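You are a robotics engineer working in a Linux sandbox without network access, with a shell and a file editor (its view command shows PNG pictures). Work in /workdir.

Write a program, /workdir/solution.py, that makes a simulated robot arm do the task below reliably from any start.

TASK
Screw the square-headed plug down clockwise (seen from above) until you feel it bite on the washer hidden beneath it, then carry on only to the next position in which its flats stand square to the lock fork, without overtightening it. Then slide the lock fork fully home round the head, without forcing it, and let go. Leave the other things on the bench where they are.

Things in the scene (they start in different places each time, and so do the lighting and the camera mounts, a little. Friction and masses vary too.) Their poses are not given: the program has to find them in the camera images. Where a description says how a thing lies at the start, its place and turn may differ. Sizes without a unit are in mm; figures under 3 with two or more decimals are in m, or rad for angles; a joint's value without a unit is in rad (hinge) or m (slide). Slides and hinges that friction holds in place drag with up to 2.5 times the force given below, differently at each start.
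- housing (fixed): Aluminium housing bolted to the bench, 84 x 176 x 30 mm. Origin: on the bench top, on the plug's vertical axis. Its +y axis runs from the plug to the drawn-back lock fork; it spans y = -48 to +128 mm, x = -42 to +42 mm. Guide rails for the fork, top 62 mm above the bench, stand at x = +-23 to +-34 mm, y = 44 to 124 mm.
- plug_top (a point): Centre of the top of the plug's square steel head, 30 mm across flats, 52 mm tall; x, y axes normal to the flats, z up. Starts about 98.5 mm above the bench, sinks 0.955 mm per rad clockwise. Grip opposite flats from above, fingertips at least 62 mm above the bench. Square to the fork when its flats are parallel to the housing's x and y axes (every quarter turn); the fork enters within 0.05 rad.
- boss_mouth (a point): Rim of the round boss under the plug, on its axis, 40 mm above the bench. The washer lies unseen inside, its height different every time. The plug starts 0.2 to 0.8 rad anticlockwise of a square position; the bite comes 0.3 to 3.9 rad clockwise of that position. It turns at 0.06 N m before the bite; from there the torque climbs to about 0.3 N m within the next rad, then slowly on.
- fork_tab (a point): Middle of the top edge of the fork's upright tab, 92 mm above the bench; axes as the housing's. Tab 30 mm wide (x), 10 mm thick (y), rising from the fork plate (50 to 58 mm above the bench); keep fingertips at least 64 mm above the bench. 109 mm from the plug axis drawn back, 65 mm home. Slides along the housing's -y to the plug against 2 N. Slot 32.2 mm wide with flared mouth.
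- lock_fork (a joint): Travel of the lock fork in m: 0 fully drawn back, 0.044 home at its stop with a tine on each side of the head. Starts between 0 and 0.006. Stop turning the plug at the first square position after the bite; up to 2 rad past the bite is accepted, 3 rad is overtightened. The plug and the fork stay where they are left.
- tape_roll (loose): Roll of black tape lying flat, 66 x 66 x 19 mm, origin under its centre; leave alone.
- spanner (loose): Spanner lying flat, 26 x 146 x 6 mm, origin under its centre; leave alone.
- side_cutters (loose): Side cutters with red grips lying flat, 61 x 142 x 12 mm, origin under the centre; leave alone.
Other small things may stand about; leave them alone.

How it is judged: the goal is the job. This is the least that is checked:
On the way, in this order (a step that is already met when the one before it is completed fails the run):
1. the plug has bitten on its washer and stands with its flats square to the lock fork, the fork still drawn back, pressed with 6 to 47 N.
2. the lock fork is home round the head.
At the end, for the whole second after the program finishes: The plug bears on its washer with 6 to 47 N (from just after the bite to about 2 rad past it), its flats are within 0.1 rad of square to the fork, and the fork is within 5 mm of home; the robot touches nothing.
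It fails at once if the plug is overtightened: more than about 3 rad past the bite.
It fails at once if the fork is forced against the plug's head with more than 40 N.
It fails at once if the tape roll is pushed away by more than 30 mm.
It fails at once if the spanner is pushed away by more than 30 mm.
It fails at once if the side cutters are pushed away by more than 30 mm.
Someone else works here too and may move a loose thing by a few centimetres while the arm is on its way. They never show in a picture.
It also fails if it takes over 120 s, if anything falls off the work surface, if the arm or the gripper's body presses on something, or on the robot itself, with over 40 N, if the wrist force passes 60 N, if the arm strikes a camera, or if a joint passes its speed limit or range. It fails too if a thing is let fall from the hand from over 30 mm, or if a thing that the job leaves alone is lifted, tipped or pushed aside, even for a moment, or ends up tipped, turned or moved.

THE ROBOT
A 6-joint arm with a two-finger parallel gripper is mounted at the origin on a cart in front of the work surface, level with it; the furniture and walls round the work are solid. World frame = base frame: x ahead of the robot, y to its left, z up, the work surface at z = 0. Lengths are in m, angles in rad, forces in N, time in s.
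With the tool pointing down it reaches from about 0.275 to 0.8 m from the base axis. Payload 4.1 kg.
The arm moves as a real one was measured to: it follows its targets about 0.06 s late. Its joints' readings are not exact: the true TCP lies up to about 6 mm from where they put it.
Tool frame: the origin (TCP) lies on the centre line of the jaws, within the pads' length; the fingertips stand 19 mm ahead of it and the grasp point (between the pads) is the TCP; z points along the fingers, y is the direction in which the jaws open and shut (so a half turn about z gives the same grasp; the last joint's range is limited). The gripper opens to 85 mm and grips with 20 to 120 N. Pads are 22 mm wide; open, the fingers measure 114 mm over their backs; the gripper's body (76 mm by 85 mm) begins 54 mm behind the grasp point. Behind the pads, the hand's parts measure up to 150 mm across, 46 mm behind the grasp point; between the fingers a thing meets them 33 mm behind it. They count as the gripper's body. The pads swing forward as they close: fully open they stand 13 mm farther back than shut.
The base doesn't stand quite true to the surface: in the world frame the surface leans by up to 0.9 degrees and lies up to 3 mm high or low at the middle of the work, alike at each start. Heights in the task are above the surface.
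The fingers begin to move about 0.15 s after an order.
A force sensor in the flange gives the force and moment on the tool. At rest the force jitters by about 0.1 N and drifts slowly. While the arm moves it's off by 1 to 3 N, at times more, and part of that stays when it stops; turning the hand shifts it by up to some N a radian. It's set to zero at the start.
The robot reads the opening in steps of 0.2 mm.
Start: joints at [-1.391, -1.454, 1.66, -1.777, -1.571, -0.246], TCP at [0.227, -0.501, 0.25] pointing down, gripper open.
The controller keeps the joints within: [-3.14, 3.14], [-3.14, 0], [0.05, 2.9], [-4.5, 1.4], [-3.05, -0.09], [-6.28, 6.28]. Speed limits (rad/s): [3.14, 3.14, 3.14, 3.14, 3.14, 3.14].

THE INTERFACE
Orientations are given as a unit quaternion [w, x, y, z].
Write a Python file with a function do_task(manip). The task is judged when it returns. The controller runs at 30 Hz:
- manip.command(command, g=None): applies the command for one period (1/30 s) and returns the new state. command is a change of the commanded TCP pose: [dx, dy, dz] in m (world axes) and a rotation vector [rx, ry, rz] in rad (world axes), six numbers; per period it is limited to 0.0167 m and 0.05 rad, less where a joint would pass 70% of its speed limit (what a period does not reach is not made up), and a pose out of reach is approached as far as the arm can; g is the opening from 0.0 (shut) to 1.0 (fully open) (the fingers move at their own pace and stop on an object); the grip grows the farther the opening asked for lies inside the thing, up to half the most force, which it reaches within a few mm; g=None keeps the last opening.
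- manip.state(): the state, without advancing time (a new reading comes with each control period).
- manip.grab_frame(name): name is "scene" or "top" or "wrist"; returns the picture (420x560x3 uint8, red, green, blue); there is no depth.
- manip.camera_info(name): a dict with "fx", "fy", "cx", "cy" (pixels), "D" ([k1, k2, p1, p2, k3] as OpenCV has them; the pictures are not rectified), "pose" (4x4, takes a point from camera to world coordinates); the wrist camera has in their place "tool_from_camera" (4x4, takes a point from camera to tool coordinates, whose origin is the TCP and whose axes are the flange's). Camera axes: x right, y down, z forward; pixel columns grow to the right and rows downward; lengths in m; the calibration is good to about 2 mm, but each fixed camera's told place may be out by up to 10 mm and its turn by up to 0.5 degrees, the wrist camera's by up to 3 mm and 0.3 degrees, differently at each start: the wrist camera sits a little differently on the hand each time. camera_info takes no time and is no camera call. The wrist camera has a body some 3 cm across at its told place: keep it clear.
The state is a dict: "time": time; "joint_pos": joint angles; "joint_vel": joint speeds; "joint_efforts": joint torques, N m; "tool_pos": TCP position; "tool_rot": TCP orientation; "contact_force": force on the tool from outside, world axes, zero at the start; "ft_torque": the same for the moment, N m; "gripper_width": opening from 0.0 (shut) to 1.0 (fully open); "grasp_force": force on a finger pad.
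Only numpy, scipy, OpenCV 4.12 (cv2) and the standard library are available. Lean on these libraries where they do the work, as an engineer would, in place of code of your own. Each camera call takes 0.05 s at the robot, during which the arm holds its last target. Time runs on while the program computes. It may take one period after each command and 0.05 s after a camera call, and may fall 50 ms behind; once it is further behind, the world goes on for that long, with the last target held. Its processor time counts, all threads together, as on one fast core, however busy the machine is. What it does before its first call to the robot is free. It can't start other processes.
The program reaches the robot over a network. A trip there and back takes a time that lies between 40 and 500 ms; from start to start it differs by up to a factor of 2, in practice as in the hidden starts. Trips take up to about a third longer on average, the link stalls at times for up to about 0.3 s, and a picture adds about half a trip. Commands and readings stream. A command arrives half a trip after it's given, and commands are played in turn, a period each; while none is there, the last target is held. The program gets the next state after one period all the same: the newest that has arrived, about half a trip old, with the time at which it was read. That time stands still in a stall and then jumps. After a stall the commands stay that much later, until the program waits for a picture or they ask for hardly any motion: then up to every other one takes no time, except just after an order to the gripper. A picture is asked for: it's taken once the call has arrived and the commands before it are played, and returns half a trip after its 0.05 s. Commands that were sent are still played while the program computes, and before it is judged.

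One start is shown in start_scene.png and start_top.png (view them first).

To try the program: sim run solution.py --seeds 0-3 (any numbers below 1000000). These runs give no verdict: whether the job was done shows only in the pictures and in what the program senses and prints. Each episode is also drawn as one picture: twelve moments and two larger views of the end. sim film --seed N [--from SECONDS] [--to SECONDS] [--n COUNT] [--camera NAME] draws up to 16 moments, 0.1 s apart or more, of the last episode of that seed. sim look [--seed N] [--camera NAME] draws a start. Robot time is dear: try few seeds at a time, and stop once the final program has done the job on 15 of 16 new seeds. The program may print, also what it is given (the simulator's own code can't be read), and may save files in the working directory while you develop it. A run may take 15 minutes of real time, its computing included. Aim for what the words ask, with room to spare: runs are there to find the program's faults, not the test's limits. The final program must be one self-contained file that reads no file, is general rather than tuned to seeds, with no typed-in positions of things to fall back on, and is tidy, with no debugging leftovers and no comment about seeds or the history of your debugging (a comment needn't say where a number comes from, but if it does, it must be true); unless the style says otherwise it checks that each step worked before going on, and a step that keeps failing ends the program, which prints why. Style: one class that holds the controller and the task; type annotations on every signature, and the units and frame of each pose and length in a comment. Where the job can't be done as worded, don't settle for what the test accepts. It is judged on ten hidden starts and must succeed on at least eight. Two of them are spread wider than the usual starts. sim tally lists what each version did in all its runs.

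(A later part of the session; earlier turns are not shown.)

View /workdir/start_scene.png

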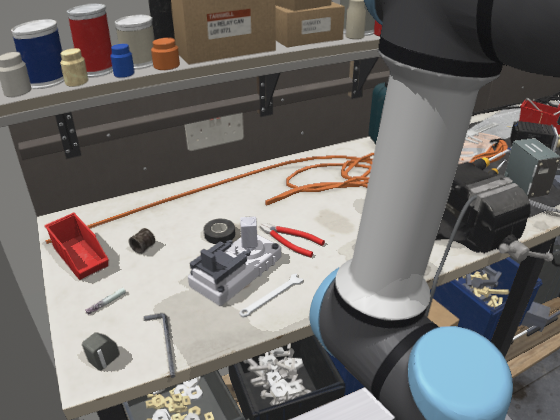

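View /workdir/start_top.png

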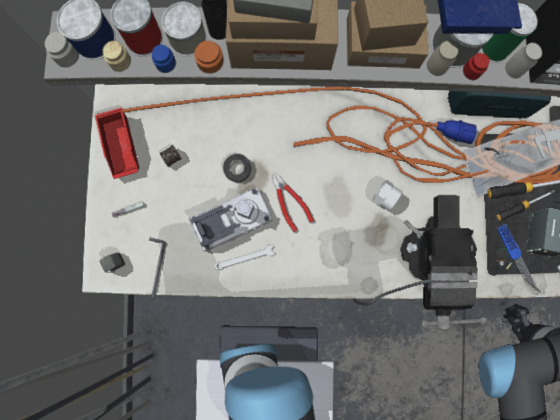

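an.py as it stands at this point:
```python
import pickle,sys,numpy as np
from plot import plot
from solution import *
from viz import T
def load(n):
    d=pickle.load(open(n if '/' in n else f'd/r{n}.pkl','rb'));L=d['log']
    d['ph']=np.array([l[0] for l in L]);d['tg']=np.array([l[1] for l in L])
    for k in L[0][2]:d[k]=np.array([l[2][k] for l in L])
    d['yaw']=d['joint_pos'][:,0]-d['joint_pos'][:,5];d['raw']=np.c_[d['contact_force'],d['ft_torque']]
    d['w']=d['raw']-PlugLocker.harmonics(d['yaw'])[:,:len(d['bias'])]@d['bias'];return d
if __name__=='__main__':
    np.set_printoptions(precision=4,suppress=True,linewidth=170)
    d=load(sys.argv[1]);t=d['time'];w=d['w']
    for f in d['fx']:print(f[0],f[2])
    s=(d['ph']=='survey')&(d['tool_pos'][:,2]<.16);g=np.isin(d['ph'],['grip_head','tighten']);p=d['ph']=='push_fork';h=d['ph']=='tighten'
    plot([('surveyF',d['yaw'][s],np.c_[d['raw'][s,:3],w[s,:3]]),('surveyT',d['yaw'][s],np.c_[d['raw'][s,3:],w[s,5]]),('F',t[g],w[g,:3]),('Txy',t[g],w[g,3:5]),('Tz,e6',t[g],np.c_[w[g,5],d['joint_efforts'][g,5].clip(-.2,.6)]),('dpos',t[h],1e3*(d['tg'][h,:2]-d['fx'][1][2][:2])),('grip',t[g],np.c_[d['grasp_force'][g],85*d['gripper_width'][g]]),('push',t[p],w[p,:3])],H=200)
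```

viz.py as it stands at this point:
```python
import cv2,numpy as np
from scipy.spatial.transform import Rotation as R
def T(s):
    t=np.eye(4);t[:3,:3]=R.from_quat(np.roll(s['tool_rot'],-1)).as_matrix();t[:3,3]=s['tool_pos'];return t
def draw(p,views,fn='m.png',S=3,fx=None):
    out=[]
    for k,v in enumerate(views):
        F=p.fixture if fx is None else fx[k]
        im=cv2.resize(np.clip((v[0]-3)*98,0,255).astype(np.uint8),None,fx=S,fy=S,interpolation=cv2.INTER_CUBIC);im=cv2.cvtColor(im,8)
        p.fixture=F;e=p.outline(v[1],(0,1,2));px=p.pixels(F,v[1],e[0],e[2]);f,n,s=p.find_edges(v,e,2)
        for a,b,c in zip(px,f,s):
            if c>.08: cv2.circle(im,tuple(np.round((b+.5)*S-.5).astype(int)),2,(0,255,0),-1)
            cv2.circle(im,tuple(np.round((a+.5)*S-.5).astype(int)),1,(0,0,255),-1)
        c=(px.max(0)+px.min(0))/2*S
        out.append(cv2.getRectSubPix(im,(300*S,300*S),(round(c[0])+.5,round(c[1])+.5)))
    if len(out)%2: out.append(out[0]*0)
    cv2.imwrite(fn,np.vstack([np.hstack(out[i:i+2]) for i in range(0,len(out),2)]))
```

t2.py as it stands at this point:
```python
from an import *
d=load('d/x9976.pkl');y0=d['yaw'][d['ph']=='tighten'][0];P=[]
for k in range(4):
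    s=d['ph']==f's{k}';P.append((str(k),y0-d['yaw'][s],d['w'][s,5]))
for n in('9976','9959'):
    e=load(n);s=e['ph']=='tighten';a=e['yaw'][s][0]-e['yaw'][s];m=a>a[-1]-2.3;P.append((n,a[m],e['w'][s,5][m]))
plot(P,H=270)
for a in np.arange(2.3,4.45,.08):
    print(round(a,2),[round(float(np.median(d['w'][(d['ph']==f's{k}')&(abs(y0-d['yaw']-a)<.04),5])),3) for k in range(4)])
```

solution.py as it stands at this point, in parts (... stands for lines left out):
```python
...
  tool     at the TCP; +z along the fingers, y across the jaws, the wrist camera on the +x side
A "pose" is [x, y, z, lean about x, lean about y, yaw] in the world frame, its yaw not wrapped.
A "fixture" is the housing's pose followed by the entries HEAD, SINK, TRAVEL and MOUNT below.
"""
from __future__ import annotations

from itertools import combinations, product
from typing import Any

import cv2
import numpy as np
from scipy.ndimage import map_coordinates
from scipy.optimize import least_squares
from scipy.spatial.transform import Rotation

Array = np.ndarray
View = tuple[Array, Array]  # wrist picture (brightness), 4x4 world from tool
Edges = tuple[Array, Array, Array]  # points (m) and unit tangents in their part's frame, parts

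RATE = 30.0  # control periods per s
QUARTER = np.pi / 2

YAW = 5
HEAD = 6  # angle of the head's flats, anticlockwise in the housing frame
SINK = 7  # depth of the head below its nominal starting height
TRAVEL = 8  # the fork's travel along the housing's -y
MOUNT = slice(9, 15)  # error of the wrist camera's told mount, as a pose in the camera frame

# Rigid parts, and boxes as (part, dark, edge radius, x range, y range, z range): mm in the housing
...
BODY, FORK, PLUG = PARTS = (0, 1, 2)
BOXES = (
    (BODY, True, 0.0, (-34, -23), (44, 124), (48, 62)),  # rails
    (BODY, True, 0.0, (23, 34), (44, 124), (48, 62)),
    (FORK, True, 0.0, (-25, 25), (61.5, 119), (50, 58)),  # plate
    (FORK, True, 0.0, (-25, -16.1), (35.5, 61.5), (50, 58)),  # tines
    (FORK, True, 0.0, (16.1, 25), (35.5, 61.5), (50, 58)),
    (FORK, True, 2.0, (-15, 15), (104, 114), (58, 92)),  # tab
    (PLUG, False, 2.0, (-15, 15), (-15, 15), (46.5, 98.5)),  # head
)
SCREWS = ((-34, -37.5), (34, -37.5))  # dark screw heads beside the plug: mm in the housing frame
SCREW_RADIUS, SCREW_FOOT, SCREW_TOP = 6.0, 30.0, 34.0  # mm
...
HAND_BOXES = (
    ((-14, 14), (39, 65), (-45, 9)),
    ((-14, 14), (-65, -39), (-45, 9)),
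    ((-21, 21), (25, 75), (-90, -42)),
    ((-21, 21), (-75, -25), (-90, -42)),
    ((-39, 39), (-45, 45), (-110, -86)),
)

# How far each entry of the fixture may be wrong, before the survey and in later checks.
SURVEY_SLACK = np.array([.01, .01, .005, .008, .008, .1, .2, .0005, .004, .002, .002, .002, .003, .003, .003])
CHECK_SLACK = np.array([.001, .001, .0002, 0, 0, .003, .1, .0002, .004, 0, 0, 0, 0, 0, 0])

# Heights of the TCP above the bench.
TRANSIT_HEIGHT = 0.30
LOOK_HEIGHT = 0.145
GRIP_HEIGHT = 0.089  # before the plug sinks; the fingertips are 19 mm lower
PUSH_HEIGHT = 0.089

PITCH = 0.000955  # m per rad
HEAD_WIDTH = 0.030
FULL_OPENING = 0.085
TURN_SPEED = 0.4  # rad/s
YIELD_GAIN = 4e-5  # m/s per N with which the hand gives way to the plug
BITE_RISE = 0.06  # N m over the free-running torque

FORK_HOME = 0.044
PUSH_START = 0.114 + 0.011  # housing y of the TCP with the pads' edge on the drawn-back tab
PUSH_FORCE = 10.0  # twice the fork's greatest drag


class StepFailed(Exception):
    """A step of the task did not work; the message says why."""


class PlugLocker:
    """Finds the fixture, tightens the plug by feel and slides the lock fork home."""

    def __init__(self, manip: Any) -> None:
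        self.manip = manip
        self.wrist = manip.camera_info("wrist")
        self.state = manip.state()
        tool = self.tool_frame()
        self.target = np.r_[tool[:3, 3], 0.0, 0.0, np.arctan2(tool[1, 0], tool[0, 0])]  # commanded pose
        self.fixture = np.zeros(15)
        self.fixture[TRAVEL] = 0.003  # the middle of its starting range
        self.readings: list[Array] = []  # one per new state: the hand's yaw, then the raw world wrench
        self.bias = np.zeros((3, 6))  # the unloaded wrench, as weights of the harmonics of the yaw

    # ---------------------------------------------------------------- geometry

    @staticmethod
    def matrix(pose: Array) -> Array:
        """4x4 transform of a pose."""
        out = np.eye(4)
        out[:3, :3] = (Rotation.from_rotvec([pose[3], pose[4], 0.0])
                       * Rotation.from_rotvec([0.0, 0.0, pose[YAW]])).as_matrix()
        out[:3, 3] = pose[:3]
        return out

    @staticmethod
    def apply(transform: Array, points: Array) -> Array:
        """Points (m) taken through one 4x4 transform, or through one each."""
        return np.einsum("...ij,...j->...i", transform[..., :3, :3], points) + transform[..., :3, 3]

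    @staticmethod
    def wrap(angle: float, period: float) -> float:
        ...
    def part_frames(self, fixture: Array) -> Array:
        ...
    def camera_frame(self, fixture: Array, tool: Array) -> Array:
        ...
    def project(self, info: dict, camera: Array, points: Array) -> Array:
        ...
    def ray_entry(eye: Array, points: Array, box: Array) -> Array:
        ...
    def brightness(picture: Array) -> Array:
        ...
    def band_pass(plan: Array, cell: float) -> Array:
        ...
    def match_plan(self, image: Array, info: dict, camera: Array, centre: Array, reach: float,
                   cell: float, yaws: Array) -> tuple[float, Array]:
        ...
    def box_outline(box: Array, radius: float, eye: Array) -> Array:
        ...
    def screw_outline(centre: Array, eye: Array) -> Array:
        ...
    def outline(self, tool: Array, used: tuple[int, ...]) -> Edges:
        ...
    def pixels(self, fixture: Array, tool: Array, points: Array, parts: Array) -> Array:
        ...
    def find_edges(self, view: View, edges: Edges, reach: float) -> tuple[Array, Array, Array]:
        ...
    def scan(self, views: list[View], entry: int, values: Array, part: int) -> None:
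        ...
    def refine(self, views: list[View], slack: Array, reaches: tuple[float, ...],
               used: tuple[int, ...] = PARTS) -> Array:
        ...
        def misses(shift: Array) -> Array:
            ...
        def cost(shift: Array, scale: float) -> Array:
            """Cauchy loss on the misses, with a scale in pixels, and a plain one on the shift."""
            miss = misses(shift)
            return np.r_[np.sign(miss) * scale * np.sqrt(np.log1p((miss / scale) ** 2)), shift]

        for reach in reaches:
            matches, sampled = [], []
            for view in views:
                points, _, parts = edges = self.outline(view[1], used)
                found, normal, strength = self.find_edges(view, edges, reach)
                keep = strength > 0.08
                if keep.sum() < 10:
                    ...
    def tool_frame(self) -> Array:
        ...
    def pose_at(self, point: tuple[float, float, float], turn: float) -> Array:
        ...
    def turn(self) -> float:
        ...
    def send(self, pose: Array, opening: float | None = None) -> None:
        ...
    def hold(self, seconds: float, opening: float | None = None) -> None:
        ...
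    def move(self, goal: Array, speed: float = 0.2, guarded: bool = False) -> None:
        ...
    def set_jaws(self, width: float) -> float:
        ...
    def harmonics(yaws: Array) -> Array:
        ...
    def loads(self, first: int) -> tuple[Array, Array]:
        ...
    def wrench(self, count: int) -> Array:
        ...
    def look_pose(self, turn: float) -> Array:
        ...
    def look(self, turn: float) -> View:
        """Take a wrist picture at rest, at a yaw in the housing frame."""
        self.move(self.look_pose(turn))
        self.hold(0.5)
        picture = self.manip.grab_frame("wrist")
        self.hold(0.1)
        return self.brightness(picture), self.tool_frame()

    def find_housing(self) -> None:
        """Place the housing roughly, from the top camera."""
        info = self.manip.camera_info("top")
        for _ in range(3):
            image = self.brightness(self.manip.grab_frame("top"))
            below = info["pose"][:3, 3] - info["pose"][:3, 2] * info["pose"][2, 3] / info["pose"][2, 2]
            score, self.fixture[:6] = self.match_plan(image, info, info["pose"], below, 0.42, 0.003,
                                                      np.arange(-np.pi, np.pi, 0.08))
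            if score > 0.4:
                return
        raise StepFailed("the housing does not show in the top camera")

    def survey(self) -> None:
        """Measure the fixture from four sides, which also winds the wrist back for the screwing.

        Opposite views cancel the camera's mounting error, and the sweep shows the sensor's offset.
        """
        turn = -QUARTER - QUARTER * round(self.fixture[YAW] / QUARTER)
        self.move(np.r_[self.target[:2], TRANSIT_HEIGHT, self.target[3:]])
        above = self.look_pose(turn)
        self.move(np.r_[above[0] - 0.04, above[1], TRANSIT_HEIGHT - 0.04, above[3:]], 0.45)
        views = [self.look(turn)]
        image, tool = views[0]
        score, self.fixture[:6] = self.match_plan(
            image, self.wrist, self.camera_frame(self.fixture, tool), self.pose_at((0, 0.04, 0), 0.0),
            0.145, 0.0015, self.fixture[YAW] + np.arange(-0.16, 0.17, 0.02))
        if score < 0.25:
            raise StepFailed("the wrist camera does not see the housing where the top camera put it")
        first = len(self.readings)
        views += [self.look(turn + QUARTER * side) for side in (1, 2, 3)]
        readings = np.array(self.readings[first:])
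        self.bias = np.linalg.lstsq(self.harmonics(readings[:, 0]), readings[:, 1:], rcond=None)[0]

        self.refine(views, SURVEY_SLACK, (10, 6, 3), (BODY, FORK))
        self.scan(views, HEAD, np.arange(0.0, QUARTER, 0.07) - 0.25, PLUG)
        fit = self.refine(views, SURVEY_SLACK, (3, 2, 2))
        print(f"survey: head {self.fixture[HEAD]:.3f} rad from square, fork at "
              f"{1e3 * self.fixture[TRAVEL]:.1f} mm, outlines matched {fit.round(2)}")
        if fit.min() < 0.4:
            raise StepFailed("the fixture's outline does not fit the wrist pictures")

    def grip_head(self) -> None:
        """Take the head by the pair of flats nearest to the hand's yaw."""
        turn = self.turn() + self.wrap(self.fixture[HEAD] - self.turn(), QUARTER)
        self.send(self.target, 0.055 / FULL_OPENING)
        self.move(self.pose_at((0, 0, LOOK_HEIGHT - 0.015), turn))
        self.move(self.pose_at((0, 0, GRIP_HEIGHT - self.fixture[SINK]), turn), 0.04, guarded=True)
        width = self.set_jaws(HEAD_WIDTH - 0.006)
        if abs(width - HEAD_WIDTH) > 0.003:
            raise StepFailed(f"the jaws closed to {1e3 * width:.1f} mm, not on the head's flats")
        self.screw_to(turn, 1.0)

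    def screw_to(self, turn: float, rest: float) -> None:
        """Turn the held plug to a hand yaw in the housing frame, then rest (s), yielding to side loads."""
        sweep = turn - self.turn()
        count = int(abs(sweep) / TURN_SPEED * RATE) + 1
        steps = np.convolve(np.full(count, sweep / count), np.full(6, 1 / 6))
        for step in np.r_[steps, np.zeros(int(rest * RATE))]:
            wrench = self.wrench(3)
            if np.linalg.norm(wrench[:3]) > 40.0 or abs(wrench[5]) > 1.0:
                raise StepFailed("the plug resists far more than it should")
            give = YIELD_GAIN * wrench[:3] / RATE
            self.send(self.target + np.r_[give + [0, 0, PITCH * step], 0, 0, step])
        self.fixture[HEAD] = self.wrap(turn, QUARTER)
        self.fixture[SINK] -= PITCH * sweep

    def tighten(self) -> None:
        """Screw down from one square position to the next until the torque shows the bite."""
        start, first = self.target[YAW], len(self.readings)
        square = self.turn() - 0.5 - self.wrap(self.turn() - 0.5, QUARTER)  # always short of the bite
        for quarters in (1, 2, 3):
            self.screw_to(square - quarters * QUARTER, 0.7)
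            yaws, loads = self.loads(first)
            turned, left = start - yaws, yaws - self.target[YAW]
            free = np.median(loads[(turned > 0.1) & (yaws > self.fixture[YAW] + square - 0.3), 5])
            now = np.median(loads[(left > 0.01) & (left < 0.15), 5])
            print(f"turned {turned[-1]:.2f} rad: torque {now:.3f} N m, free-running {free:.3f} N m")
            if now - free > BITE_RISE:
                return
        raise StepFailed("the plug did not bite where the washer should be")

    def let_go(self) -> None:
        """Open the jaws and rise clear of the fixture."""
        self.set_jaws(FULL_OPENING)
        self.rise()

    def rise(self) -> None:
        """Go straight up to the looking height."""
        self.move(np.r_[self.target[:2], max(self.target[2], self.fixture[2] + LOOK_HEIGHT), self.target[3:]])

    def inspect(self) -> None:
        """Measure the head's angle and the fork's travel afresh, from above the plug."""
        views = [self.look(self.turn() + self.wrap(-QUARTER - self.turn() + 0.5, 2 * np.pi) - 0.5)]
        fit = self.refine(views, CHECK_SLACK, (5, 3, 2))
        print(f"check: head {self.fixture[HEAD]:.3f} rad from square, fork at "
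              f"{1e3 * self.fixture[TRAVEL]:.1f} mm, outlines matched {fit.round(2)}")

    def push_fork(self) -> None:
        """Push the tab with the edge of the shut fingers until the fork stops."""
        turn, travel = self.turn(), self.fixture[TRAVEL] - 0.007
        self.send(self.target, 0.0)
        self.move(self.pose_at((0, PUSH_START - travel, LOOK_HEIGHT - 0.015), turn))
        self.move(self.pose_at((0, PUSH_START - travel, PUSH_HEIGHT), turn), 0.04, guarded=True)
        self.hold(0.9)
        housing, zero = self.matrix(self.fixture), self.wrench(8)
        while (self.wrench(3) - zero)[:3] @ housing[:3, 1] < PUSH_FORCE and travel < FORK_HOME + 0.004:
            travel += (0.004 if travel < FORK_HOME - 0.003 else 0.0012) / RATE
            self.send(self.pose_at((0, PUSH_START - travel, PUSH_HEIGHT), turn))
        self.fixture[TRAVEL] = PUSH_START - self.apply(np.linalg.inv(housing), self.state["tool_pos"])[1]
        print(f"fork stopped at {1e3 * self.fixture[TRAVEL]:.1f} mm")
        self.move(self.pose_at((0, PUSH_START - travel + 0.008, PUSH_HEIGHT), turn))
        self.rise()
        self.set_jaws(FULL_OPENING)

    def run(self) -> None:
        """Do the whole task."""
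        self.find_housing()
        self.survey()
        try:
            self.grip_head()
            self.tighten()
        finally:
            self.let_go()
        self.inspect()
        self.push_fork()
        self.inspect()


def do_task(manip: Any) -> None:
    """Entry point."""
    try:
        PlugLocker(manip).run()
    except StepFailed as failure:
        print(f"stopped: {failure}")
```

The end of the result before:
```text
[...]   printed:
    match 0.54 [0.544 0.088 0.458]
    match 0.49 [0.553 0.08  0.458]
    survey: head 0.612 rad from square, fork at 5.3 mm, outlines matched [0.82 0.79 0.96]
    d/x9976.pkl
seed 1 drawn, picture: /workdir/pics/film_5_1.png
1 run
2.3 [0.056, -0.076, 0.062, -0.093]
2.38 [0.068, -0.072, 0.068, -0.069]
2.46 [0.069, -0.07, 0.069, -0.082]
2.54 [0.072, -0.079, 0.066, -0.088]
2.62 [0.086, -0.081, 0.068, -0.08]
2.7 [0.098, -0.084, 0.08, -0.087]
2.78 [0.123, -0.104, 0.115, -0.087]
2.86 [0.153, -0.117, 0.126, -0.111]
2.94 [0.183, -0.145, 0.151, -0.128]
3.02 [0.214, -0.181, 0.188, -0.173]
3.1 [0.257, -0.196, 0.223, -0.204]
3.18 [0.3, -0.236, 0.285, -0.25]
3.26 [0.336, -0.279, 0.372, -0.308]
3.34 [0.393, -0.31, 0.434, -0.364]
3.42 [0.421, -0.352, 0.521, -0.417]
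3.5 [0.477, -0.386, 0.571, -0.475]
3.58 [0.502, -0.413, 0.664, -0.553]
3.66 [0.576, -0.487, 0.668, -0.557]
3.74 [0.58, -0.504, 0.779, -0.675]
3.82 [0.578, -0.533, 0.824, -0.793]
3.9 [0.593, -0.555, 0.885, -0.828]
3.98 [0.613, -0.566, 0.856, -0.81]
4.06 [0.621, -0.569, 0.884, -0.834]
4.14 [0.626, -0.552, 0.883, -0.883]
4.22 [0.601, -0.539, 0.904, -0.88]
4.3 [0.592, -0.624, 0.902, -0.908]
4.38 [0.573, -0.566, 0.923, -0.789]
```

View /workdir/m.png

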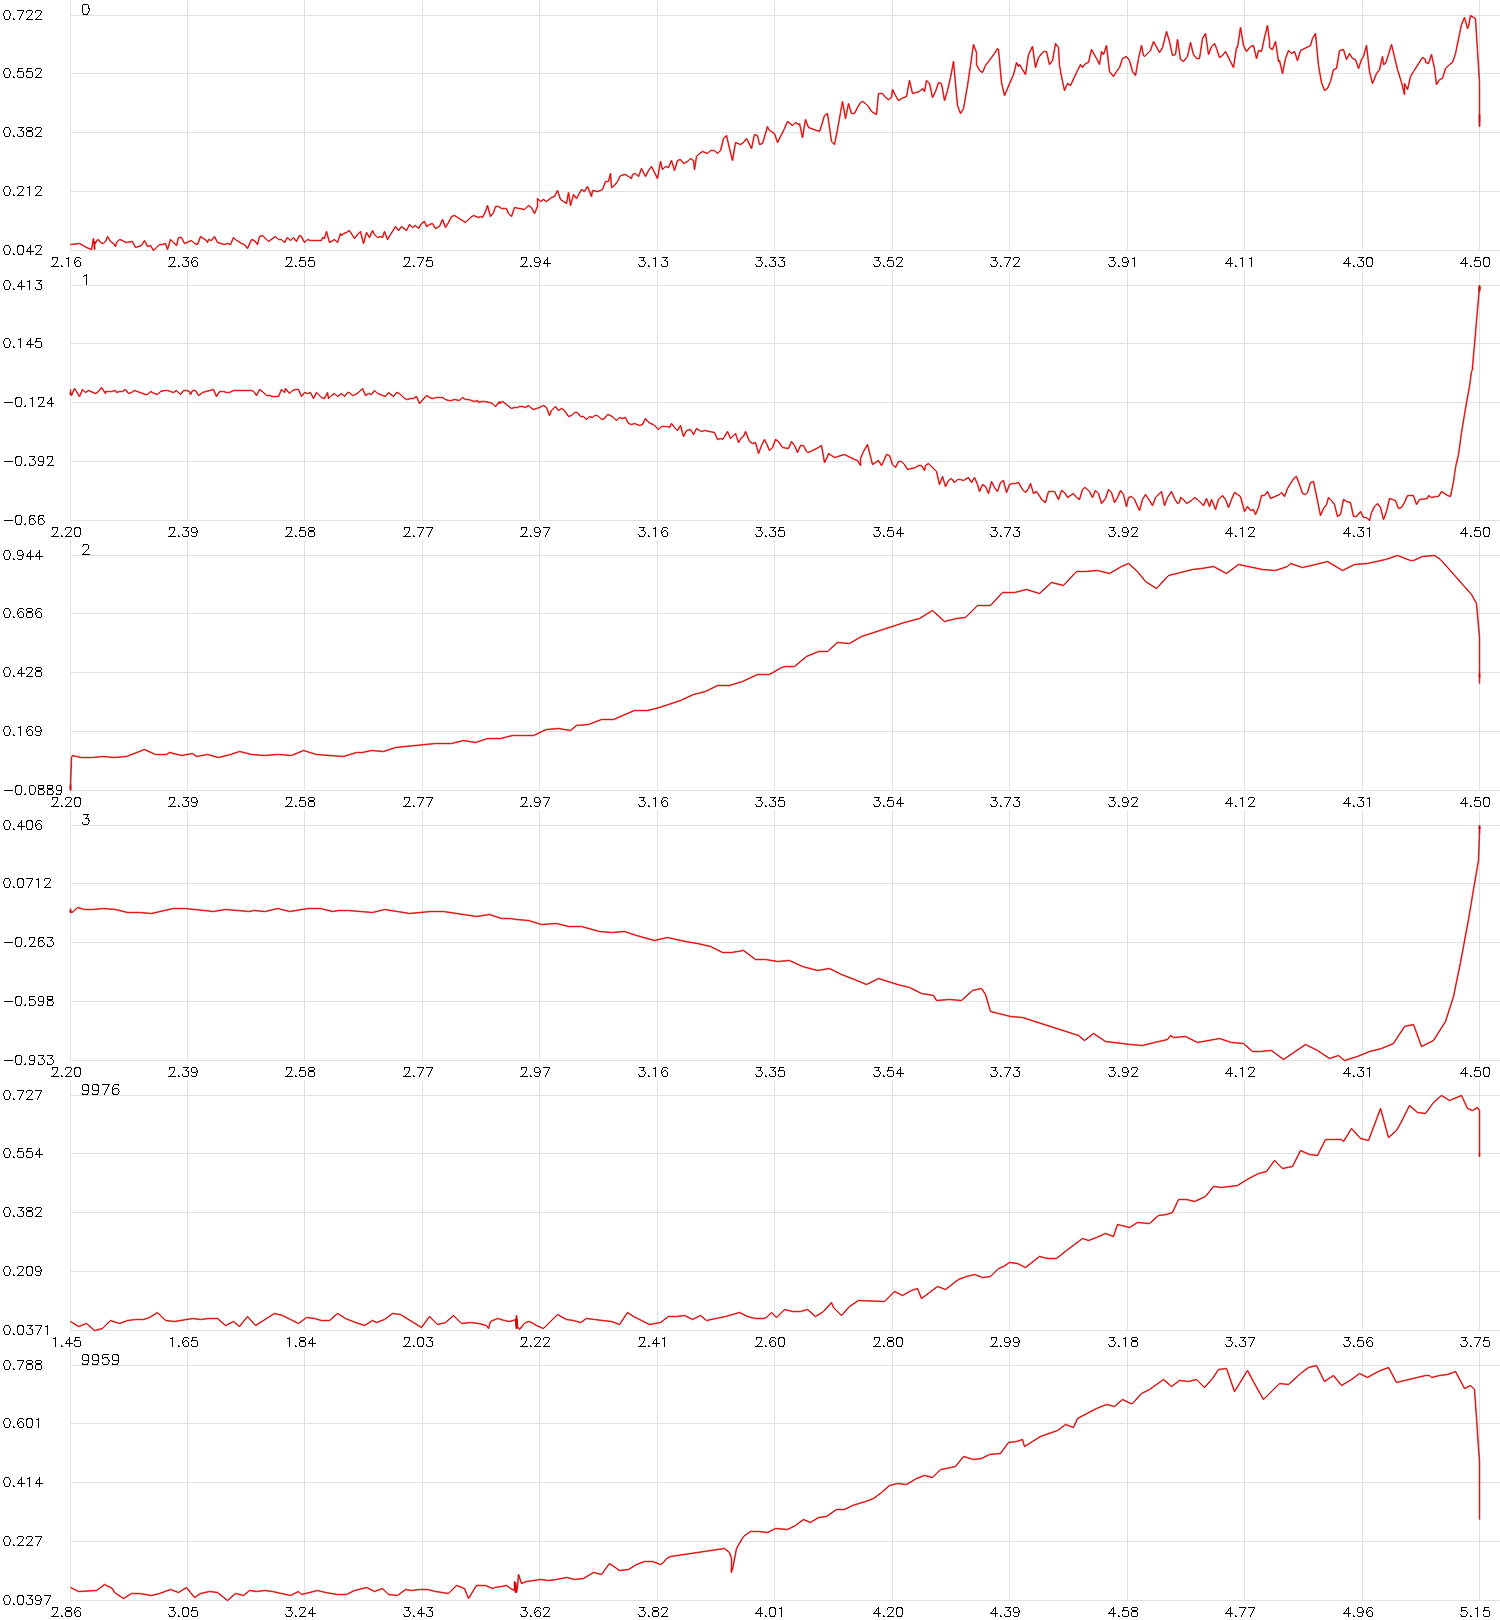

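```bash
cd /workdir; sed -i "s/\[(4.5,.15),(2.2,.15),(4.5,.6),(2.2,.6)\]/[(3.4,.4),(2.0,.4)]*5+[(3.4,.2),(2.0,.2)]*2/; s/self.screw_to(t0-a,.8)/self.screw_to(t0-a,.3)/" exp.py; sim run exp.py --seeds 1 | head -3
cat > t2.py <<'E'
from an import *
np.set_printoptions(precision=4,suppress=True,linewidth=170)
d=load('d/x9976.pkl');y0=d['yaw'][d['ph']=='tighten'][0];a=y0-d['yaw'];v=d['joint_vel'][:,5]
on=np.char.startswith(d['ph'],'s')&(d['ph']!='survey')
for sp in(.4,.2):
  print(sp)
  for c in np.arange(2.2,3.3,.1):
    o=[]
    for sig in(d['w'][:,5],d['joint_efforts'][:,5]+.3*v):
        r=[]
        for sg in(1,-1):
            m=on&(abs(v-sg*sp)<.01)&(abs(a-c)<.05)&(abs(np.roll(v,1)-sg*sp)<.01);k=np.clip((c-2.45)*.85,0,.65)*sg
            r.append(np.median(sig[m]-k*(a[m]-c)))
        o+=[r[0],r[1],(r[0]+r[1])/2/.000955]
    print(round(c,2),np.array(o))
m=on&(a>3.36);o=np.flatnonzero(m)[-30:];print(np.c_[a[o],d['w'][o,5]].T)
E
python3 t2.py
```

```text
seed 1: ran (94.98 s, 0.6 s of it while the program computed)
  peaks (forces smoothed over 0.04 s; joint_speed as a share of its limit): {'wrist_N': 3.22, 'joint_speed': 0.43}
  printed:
0.4
2.2 [ 0.0604 -0.0789 -9.6769  0.0583 -0.0687 -5.4159]
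2.3 [ 0.0645 -0.0749 -5.4531  0.0608 -0.0681 -3.8308]
2.4 [ 0.0655 -0.0797 -7.431   0.0585 -0.0675 -4.695 ]
2.5 [ 0.0614 -0.0788 -9.1038  0.0624 -0.07   -3.9742]
2.6 [ 0.078  -0.0827 -2.4719  0.0732 -0.0766 -1.7728]
2.7 [ 0.1031 -0.1008  1.2346  0.0932 -0.0919  0.6921]
2.8 [ 0.1269 -0.1276 -0.4114  0.1217 -0.1156  3.1759]
2.9 [ 0.1694 -0.1583  5.7941  0.166  -0.1507  8.026 ]
3.0 [ 0.2118 -0.199   6.6573  0.2087 -0.1903  9.6101]
3.1 [ 0.2731 -0.2512 11.4177  0.2691 -0.2398 15.3083]
3.2 [ 0.3299 -0.3166  6.9223  0.3277 -0.3061 11.3179]
0.2
2.2 [  0.0618  -0.0819 -10.5346   0.0591  -0.0698  -5.6004]
2.3 [  0.0586  -0.0802 -11.2786   0.0583  -0.0708  -6.5627]
2.4 [ 0.0549 -0.0736 -9.7827  0.06   -0.071  -5.7822]
2.5 [ 0.0617 -0.0797 -9.425   0.0601 -0.0703 -5.3775]
2.6 [ 0.0651 -0.0801 -7.8752  0.067  -0.0751 -4.2026]
2.7 [ 0.0839 -0.0915 -3.9772  0.0801 -0.0841 -2.0515]
2.8 [ 0.1019 -0.1144 -6.5097  0.1014 -0.1008  0.307 ]
2.9 [ 0.1361 -0.1327  1.7982  0.1321 -0.1241  4.1899]
3.0 [ 0.1714 -0.1637  4.0043  0.1658 -0.1583  3.9265]
3.1 [ 0.2224 -0.2062  8.4715  0.2163 -0.1995  8.8034]
3.2 [ 0.2663 -0.2539  6.4907  0.2646 -0.2506  7.3085]
[[ 3.3996  3.398   3.3957  3.3924  3.3914  3.3891  3.3838  3.3777  3.363   3.3604  3.367   3.3801  3.3859  3.3928  3.396   3.3982  3.3991  3.3992  3.3996  3.3996
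   3.3997  3.3996  3.399   3.3976  3.3942  3.3903  3.3853  3.3793  3.3729  3.3664]
 [ 0.3107  0.2054  0.1116  0.0721  0.0587  0.0112 -0.0669 -0.1667 -0.3262  0.3833  0.3519  0.3186  0.3954  0.345   0.3295  0.3344  0.3247  0.3203  0.3283  0.3035
   0.2983  0.2928  0.2392  0.1691  0.0653 -0.0062 -0.0532 -0.1386 -0.2405 -0.3013]]
```

```bash
cd /workdir; python3 - <<'E'
s=open('solution.py').read()
s=s.replace("from typing import Any","from typing import Any, Callable")
s=s.replace('''BITE_RISE = 0.06  # N m over the free-running torque
''','''# Least turn past the bite at which the plug bears on the washer. A square position nearer to the
# bite than this is passed, and the next one is still less than 2 rad past it.
SEATED = 0.33
SQUARE_ENOUGH = 0.025  # rad; half of what the fork allows
''')
a=s.index("    def find_housing(")
s=s[:a]+'''    def find_housing(self) -> None:
        """Place the housing roughly, from the top camera."""
        info = self.manip.camera_info("top")
        camera = np.asarray(info["pose"])
        centre = camera[:3, 3] - camera[:3, 2] * camera[2, 3] / camera[2, 2]  # its axis, at z = 0
        image = self.brightness(self.manip.grab_frame("top"))
        score, pose = self.match_plan(image, info, camera, centre, 0.42, 0.003, np.arange(-np.pi, np.pi, 0.08))
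        if score < 0.35:
            raise StepFailed("the housing does not show in the top camera")
        self.fixture[:6] = pose

    def first_side(self) -> float:
        """The square yaw, in the housing frame, that puts the wrist camera on the robot's right."""
        return -QUARTER - QUARTER * round(self.fixture[YAW] / QUARTER)

    def approach(self) -> None:
        """Cross the bench above its clutter, stopping a little short of the housing and the shelf."""
        self.move(np.r_[self.target[:2], TRANSIT_HEIGHT, self.target[3:]])
        goal = self.look_pose(self.first_side())
        self.move(np.r_[goal[0] - 0.04, goal[1], TRANSIT_HEIGHT - 0.04, goal[3:]], 0.45)

    def survey(self) -> None:
        """Measure the fixture from four sides, which also winds the wrist back for the screwing.

        Opposite views cancel the camera's mounting error, and the sweep shows the sensor's offset.
        """
        turn = self.first_side()
        image, tool = self.look(turn)
        score, pose = self.match_plan(
            image, self.wrist, self.camera_frame(self.fixture, tool), self.pose_at((0, 0.04, 0), 0.0),
            0.145, 0.0015, self.fixture[YAW] + np.arange(-0.16, 0.17, 0.02))
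        if score < 0.2:
            raise StepFailed("the wrist camera does not see the housing where the top camera put it")
        self.fixture[:6] = pose
        first = len(self.readings)
        views = [(image, tool)] + [self.look(turn + QUARTER * side) for side in (1, 2, 3)]
        readings = np.array(self.readings[first:])
        self.bias = np.linalg.lstsq(self.harmonics(readings[:, 0]), readings[:, 1:], rcond=None)[0]

        self.refine(views, SURVEY_SLACK, (10, 6, 3), (BODY, FORK))
        self.scan(views, HEAD, np.arange(0.0, QUARTER, 0.07), PLUG)
        self.confirm(self.refine(views, SURVEY_SLACK, (3, 2, 2)))

    def inspect(self) -> None:
        """Measure the head's angle and the fork's travel afresh, with the camera over the plug."""
        turn = self.wrap(self.fixture[YAW] - QUARTER, 2 * np.pi) - self.fixture[YAW]
        views = [self.look(turn)]
        self.scan(views, TRAVEL, np.arange(0.0, FORK_HOME + 0.001, 0.001), FORK)
        self.scan(views, HEAD, np.arange(0.0, QUARTER, 0.07), PLUG)
        self.confirm(self.refine(views, CHECK_SLACK, (3, 2, 2)))

    def confirm(self, matched: Array) -> None:
        """Report a measurement, and reject it unless enough of each part's outline was matched."""
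        self.fixture[HEAD] = self.wrap(self.fixture[HEAD], QUARTER)
        print(f"seen: head {self.fixture[HEAD]:+.3f} rad from square, fork at "
              f"{1e3 * self.fixture[TRAVEL]:.1f} mm, outlines matched {matched.round(2)}")
        if matched.min() < 0.25:
            raise StepFailed("the fixture's outline does not fit the wrist pictures")

    def grip_head(self) -> None:
        """Take the head by the pair of flats nearest to the hand's yaw."""
        turn = self.turn() + self.wrap(self.fixture[HEAD] - self.turn(), QUARTER)
        self.send(self.target, 0.055 / FULL_OPENING)
        self.move(self.pose_at((0, 0, HOVER_HEIGHT), turn))
        self.move(self.pose_at((0, 0, GRIP_HEIGHT - self.fixture[SINK]), turn), 0.04, guarded=True)
        width = self.set_jaws(HEAD_WIDTH - 0.006)
        if abs(width - HEAD_WIDTH) > 0.003:
            self.let_go()
            raise StepFailed(f"the jaws closed to {1e3 * width:.1f} mm, not on the head's flats")

    def screw_to(self, turn: float) -> None:
        """Turn the held plug to a hand yaw in the housing frame and rest there, yielding to side loads."""
        sweep = turn - self.turn()
        count = int(abs(sweep) / TURN_SPEED * RATE) + 1
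        steps = np.convolve(np.full(count, sweep / count), np.full(6, 1 / 6))
        for step in np.r_[steps, np.zeros(int(RATE))]:
            wrench = self.wrench(3)
            if np.linalg.norm(wrench[:3]) > 35.0 or abs(wrench[5]) > 1.5:
                raise StepFailed("the plug resists far more than it should")
            give = YIELD_GAIN * wrench[:3] / RATE
            self.send(self.target + np.r_[give + [0, 0, PITCH * step], 0, 0, step])
        self.fixture[HEAD] = self.wrap(turn, QUARTER)
        self.fixture[SINK] -= PITCH * sweep

    def past_bite(self, first: int, free_until: float) -> float:
        """How far (rad) the plug stands past its bite, by the torques read from index first on.

        The plug is known to run free while the hand's world yaw is above free_until.
        """
        yaws, loads = self.loads(first)
        turning = np.diff(yaws, prepend=yaws[0]) < -0.5 * TURN_SPEED / RATE
        yaws, torques = yaws[turning], loads[turning, 5]
        rise = torques - np.median(torques[yaws > free_until])
        guesses = np.arange(0.0, 2.5, 0.01)
        pressed = np.maximum(self.target[YAW] + guesses[:, None] - yaws, 0.0)
        expected = 0.5 * pressed ** 1.6  # N m; the onset's shape as measured at TURN_SPEED
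        misfit = np.abs(np.minimum(expected, 0.15) - np.minimum(rise, 0.15)).sum(axis=1)
        return float(guesses[np.argmin(misfit)])

    def tighten(self) -> None:
        """Screw the held plug down from one square position to the next until it has bitten; let go."""
        square = self.turn() - 0.5 - self.wrap(self.turn() - 0.5, QUARTER)  # the first: short of the bite
        try:
            self.screw_to(self.turn())  # centres the hand on the head
            first = len(self.readings)
            for quarters in (1, 2, 3):
                self.screw_to(square - quarters * QUARTER)
                past = self.past_bite(first, self.fixture[YAW] + square - 0.3)
                if past >= SEATED:
                    print(f"felt: the bite {past:.2f} rad before square position {quarters + 1}")
                    return
            raise StepFailed("the plug did not bite where the washer should be")
        finally:
            self.let_go()

    def square_head(self) -> None:
        """Check that the released head stands square, and trim it if it does not."""
        for trims in range(ATTEMPTS + 1):
            self.attempt(self.inspect)
            error = self.fixture[HEAD]
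            if abs(error) < SQUARE_ENOUGH:
                return
            if trims == ATTEMPTS:
                raise StepFailed(f"the head stays {error:+.3f} rad from square")
            self.attempt(self.grip_head)
            try:
                self.screw_to(self.turn() - error)
            finally:
                self.let_go()

    def push_fork(self) -> None:
        """Push the tab with the edge of the shut fingers until the fork stops, then draw clear."""
        turn, travel = self.turn(), self.fixture[TRAVEL] - 0.007
        self.send(self.target, 0.0)
        self.move(self.pose_at((0, PUSH_START - travel, HOVER_HEIGHT), turn))
        self.move(self.pose_at((0, PUSH_START - travel, PUSH_HEIGHT), turn), 0.04, guarded=True)
        self.hold(0.9)
        back, zero, force = self.matrix(self.fixture)[:3, 1], self.wrench(8), 0.0
        while force < PUSH_FORCE and travel < FORK_HOME + 0.004:
            travel += (0.004 if travel < FORK_HOME - 0.002 else 0.0012) / RATE
            before = self.state["time"]
            while self.state["time"] == before:  # no further push without a new reading
                self.send(self.pose_at((0, PUSH_START - travel, PUSH_HEIGHT), turn))
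            force = (self.wrench(3) - zero)[:3] @ back
        print(f"felt: {force:.1f} N on the fork, pushing to {1e3 * travel:.1f} mm")
        self.move(self.pose_at((0, PUSH_START - travel + 0.008, PUSH_HEIGHT), turn))
        self.rise()
        self.set_jaws(FULL_OPENING)

    def lock(self) -> None:
        """Slide the fork home round the square head, and see that it is there."""
        for _ in range(ATTEMPTS):
            self.square_head()
            self.push_fork()
            self.attempt(self.inspect)
            if self.fixture[TRAVEL] > FORK_HOME - 0.002:
                return
        raise StepFailed(f"the fork stops at {1e3 * self.fixture[TRAVEL]:.1f} mm, short of home")

    @staticmethod
    def attempt(step: Callable[[], None]) -> None:
        """Run a step until it works, passing on the last failure."""
        for _ in range(ATTEMPTS - 1):
            try:
                return step()
            except StepFailed as failure:
                print(f"trying again: {failure}")
        return step()

    def run(self) -> None:
        """Do the whole task."""
        self.attempt(self.find_housing)
        self.approach()
        self.attempt(self.survey)
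        self.attempt(self.grip_head)
        self.tighten()
        self.lock()
        print("done: the plug is seated and the fork is home")


def do_task(manip: Any) -> None:
    """Run the task, and say why if it has to stop."""
    try:
        PlugLocker(manip).run()
    except StepFailed as failure:
        print(f"stopped: {failure}")
'''
s=s.replace('''    @staticmethod
    def harmonics(''','''    def rise(self) -> None:
        """Go straight up to the looking height."""
        self.move(np.r_[self.target[:2], self.fixture[2] + LOOK_HEIGHT, self.target[3:]])

    def let_go(self) -> None:
        """Open the jaws and rise clear of the fixture."""
        self.set_jaws(FULL_OPENING)
        self.rise()

    @staticmethod
    def harmonics(''')
s=s.replace("LOOK_HEIGHT = 0.145\n","LOOK_HEIGHT = 0.145\nHOVER_HEIGHT = 0.130\n").replace("QUARTER = np.pi / 2\n","QUARTER = np.pi / 2\nATTEMPTS = 2  # at each step\n")
s=s.replace('''class StepFailed(Exception):
    """A step of the task did not work; the message says why."""


''','').replace("StepFailed","RuntimeError").replace('''tightens the plug by feel and slides the lock fork home."""''','''tightens the plug by feel and slides the lock fork home.

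    A step that does not work raises RuntimeError with the reason.
    """''')
open('solution.py','w').write(s)
E
sed -i 's/StepFailed/RuntimeError/' tail.txt; sed -i 's/(v\[0\]-3)\*98/(np.log(v[0])-3)*98/' viz.py
for s in $(seq 100 123); do sim look --seed $s --camera top; done | cut -d' ' -f2 > looks.txt
cat > off.py <<'E'
from an import *
import cv2
np.set_printoptions(precision=4,suppress=True,linewidth=170)
def mk(d):
    p=PlugLocker.__new__(PlugLocker);p.wrist=d['wrist'];p.fixture=d['fx'][0][1].copy();return p,[(v[0].astype(np.float32)+12,v[1]) for v in d['views']]
E
cat > t3.py <<'E'
from off import *
from viz import draw
d=load('9959');p,V=mk(d);info=d['top'][1];out=[]
for f in open('looks.txt').read().split():
    im=cv2.imread(f);g=p.brightness(im[...,::-1].copy());A=(info,info['pose'],np.array([.5,0]),.42,.003,np.arange(-np.pi,np.pi,.08))
    s,r=p.match_plan(g,*A)
    px=p.project(info,info['pose'],p.apply(p.matrix(r),np.array([[-.055,-.06,.04],[.055,-.06,.04],[.055,.14,.04],[-.055,.14,.04],[0,0,.098]]))).astype(np.int32)
    cv2.fillPoly(g,[px[:4]],float(np.median(g[150:280,100:400])));s2,r2=p.match_plan(g,*A);print(round(s,2),r[[0,1,5]],round(s2,2),r2[:2])
    cv2.circle(im,tuple(px[4]),2,(0,0,255),-1);cv2.polylines(im,[px[:4]],True,(0,255,0));out.append(im[110:290,140:340])
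cv2.imwrite('m1.png',np.vstack([np.hstack(out[i:i+8]) for i in(0,8,16)]))
draw(p,[V[1],V[3],V[4],V[5]],fx=[d['fx'][k][2] for k in(1,1,2,3)])
E
python3 t3.py
```

View /workdir/m1.png

View /workdir/m.png

```text
0.46 [ 0.5258  0.1689 -0.5016] 0.37 [0.785 0.226]
0.59 [ 0.5621 -0.01   -0.0216] 0.39 [0.1867 0.058 ]
0.41 [ 0.5137  0.0514 -0.2616] 0.41 [0.5374 0.2983]
0.69 [ 0.4728 -0.0682  0.2984] 0.37 [ 0.8139 -0.1703]
0.59 [ 0.4986  0.0625 -0.4216] 0.42 [0.5224 0.2983]
0.5 [ 0.5291  0.089  -0.0216] 0.43 [0.5164 0.2953]
0.71 [ 0.4509 -0.0818 -0.1016] 0.4 [ 0.8081 -0.34  ]
0.64 [0.4817 0.084  0.2184] 0.41 [0.5014 0.2983]
0.54 [ 0.5347 -0.0296 -0.2616] 0.37 [ 0.6026 -0.0389]
0.65 [ 0.5317  0.0154 -0.2616] 0.37 [ 0.8109 -0.2423]
0.63 [ 0.5379  0.0112 -0.1016] 0.39 [ 0.4224 -0.1126]
0.67 [0.4875 0.0624 0.1384] 0.39 [0.6624 0.0517]
0.6 [ 0.5558  0.0189 -0.5016] 0.44 [0.5224 0.2983]
0.6 [0.5143 0.0111 0.0584] 0.36 [0.5924 0.0188]
0.49 [0.5595 0.0504 0.1384] 0.38 [0.5266 0.2954]
0.61 [0.4818 0.0368 0.2984] 0.4 [0.5074 0.2983]
0.65 [0.4458 0.0888 0.3784] 0.38 [ 0.8139 -0.1733]
0.57 [ 0.4658  0.0177 -0.1816] 0.4 [0.5614 0.2983]
0.63 [ 0.5316  0.0193 -0.3416] 0.37 [ 0.8047 -0.224 ]
0.57 [ 0.5766  0.0073 -0.3416] 0.37 [ 0.4429 -0.2794]
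0.61 [ 0.4845 -0.1026  0.1384] 0.4 [ 0.3859 -0.1926]
0.6 [0.4963 0.0531 0.0584] 0.37 [ 0.6015 -0.0306]
0.57 [ 0.5196  0.0733 -0.3416] 0.36 [0.6533 0.0009]
0.55 [ 0.4926 -0.1205 -0.4216] 0.4 [ 0.5029 -0.2192]
```

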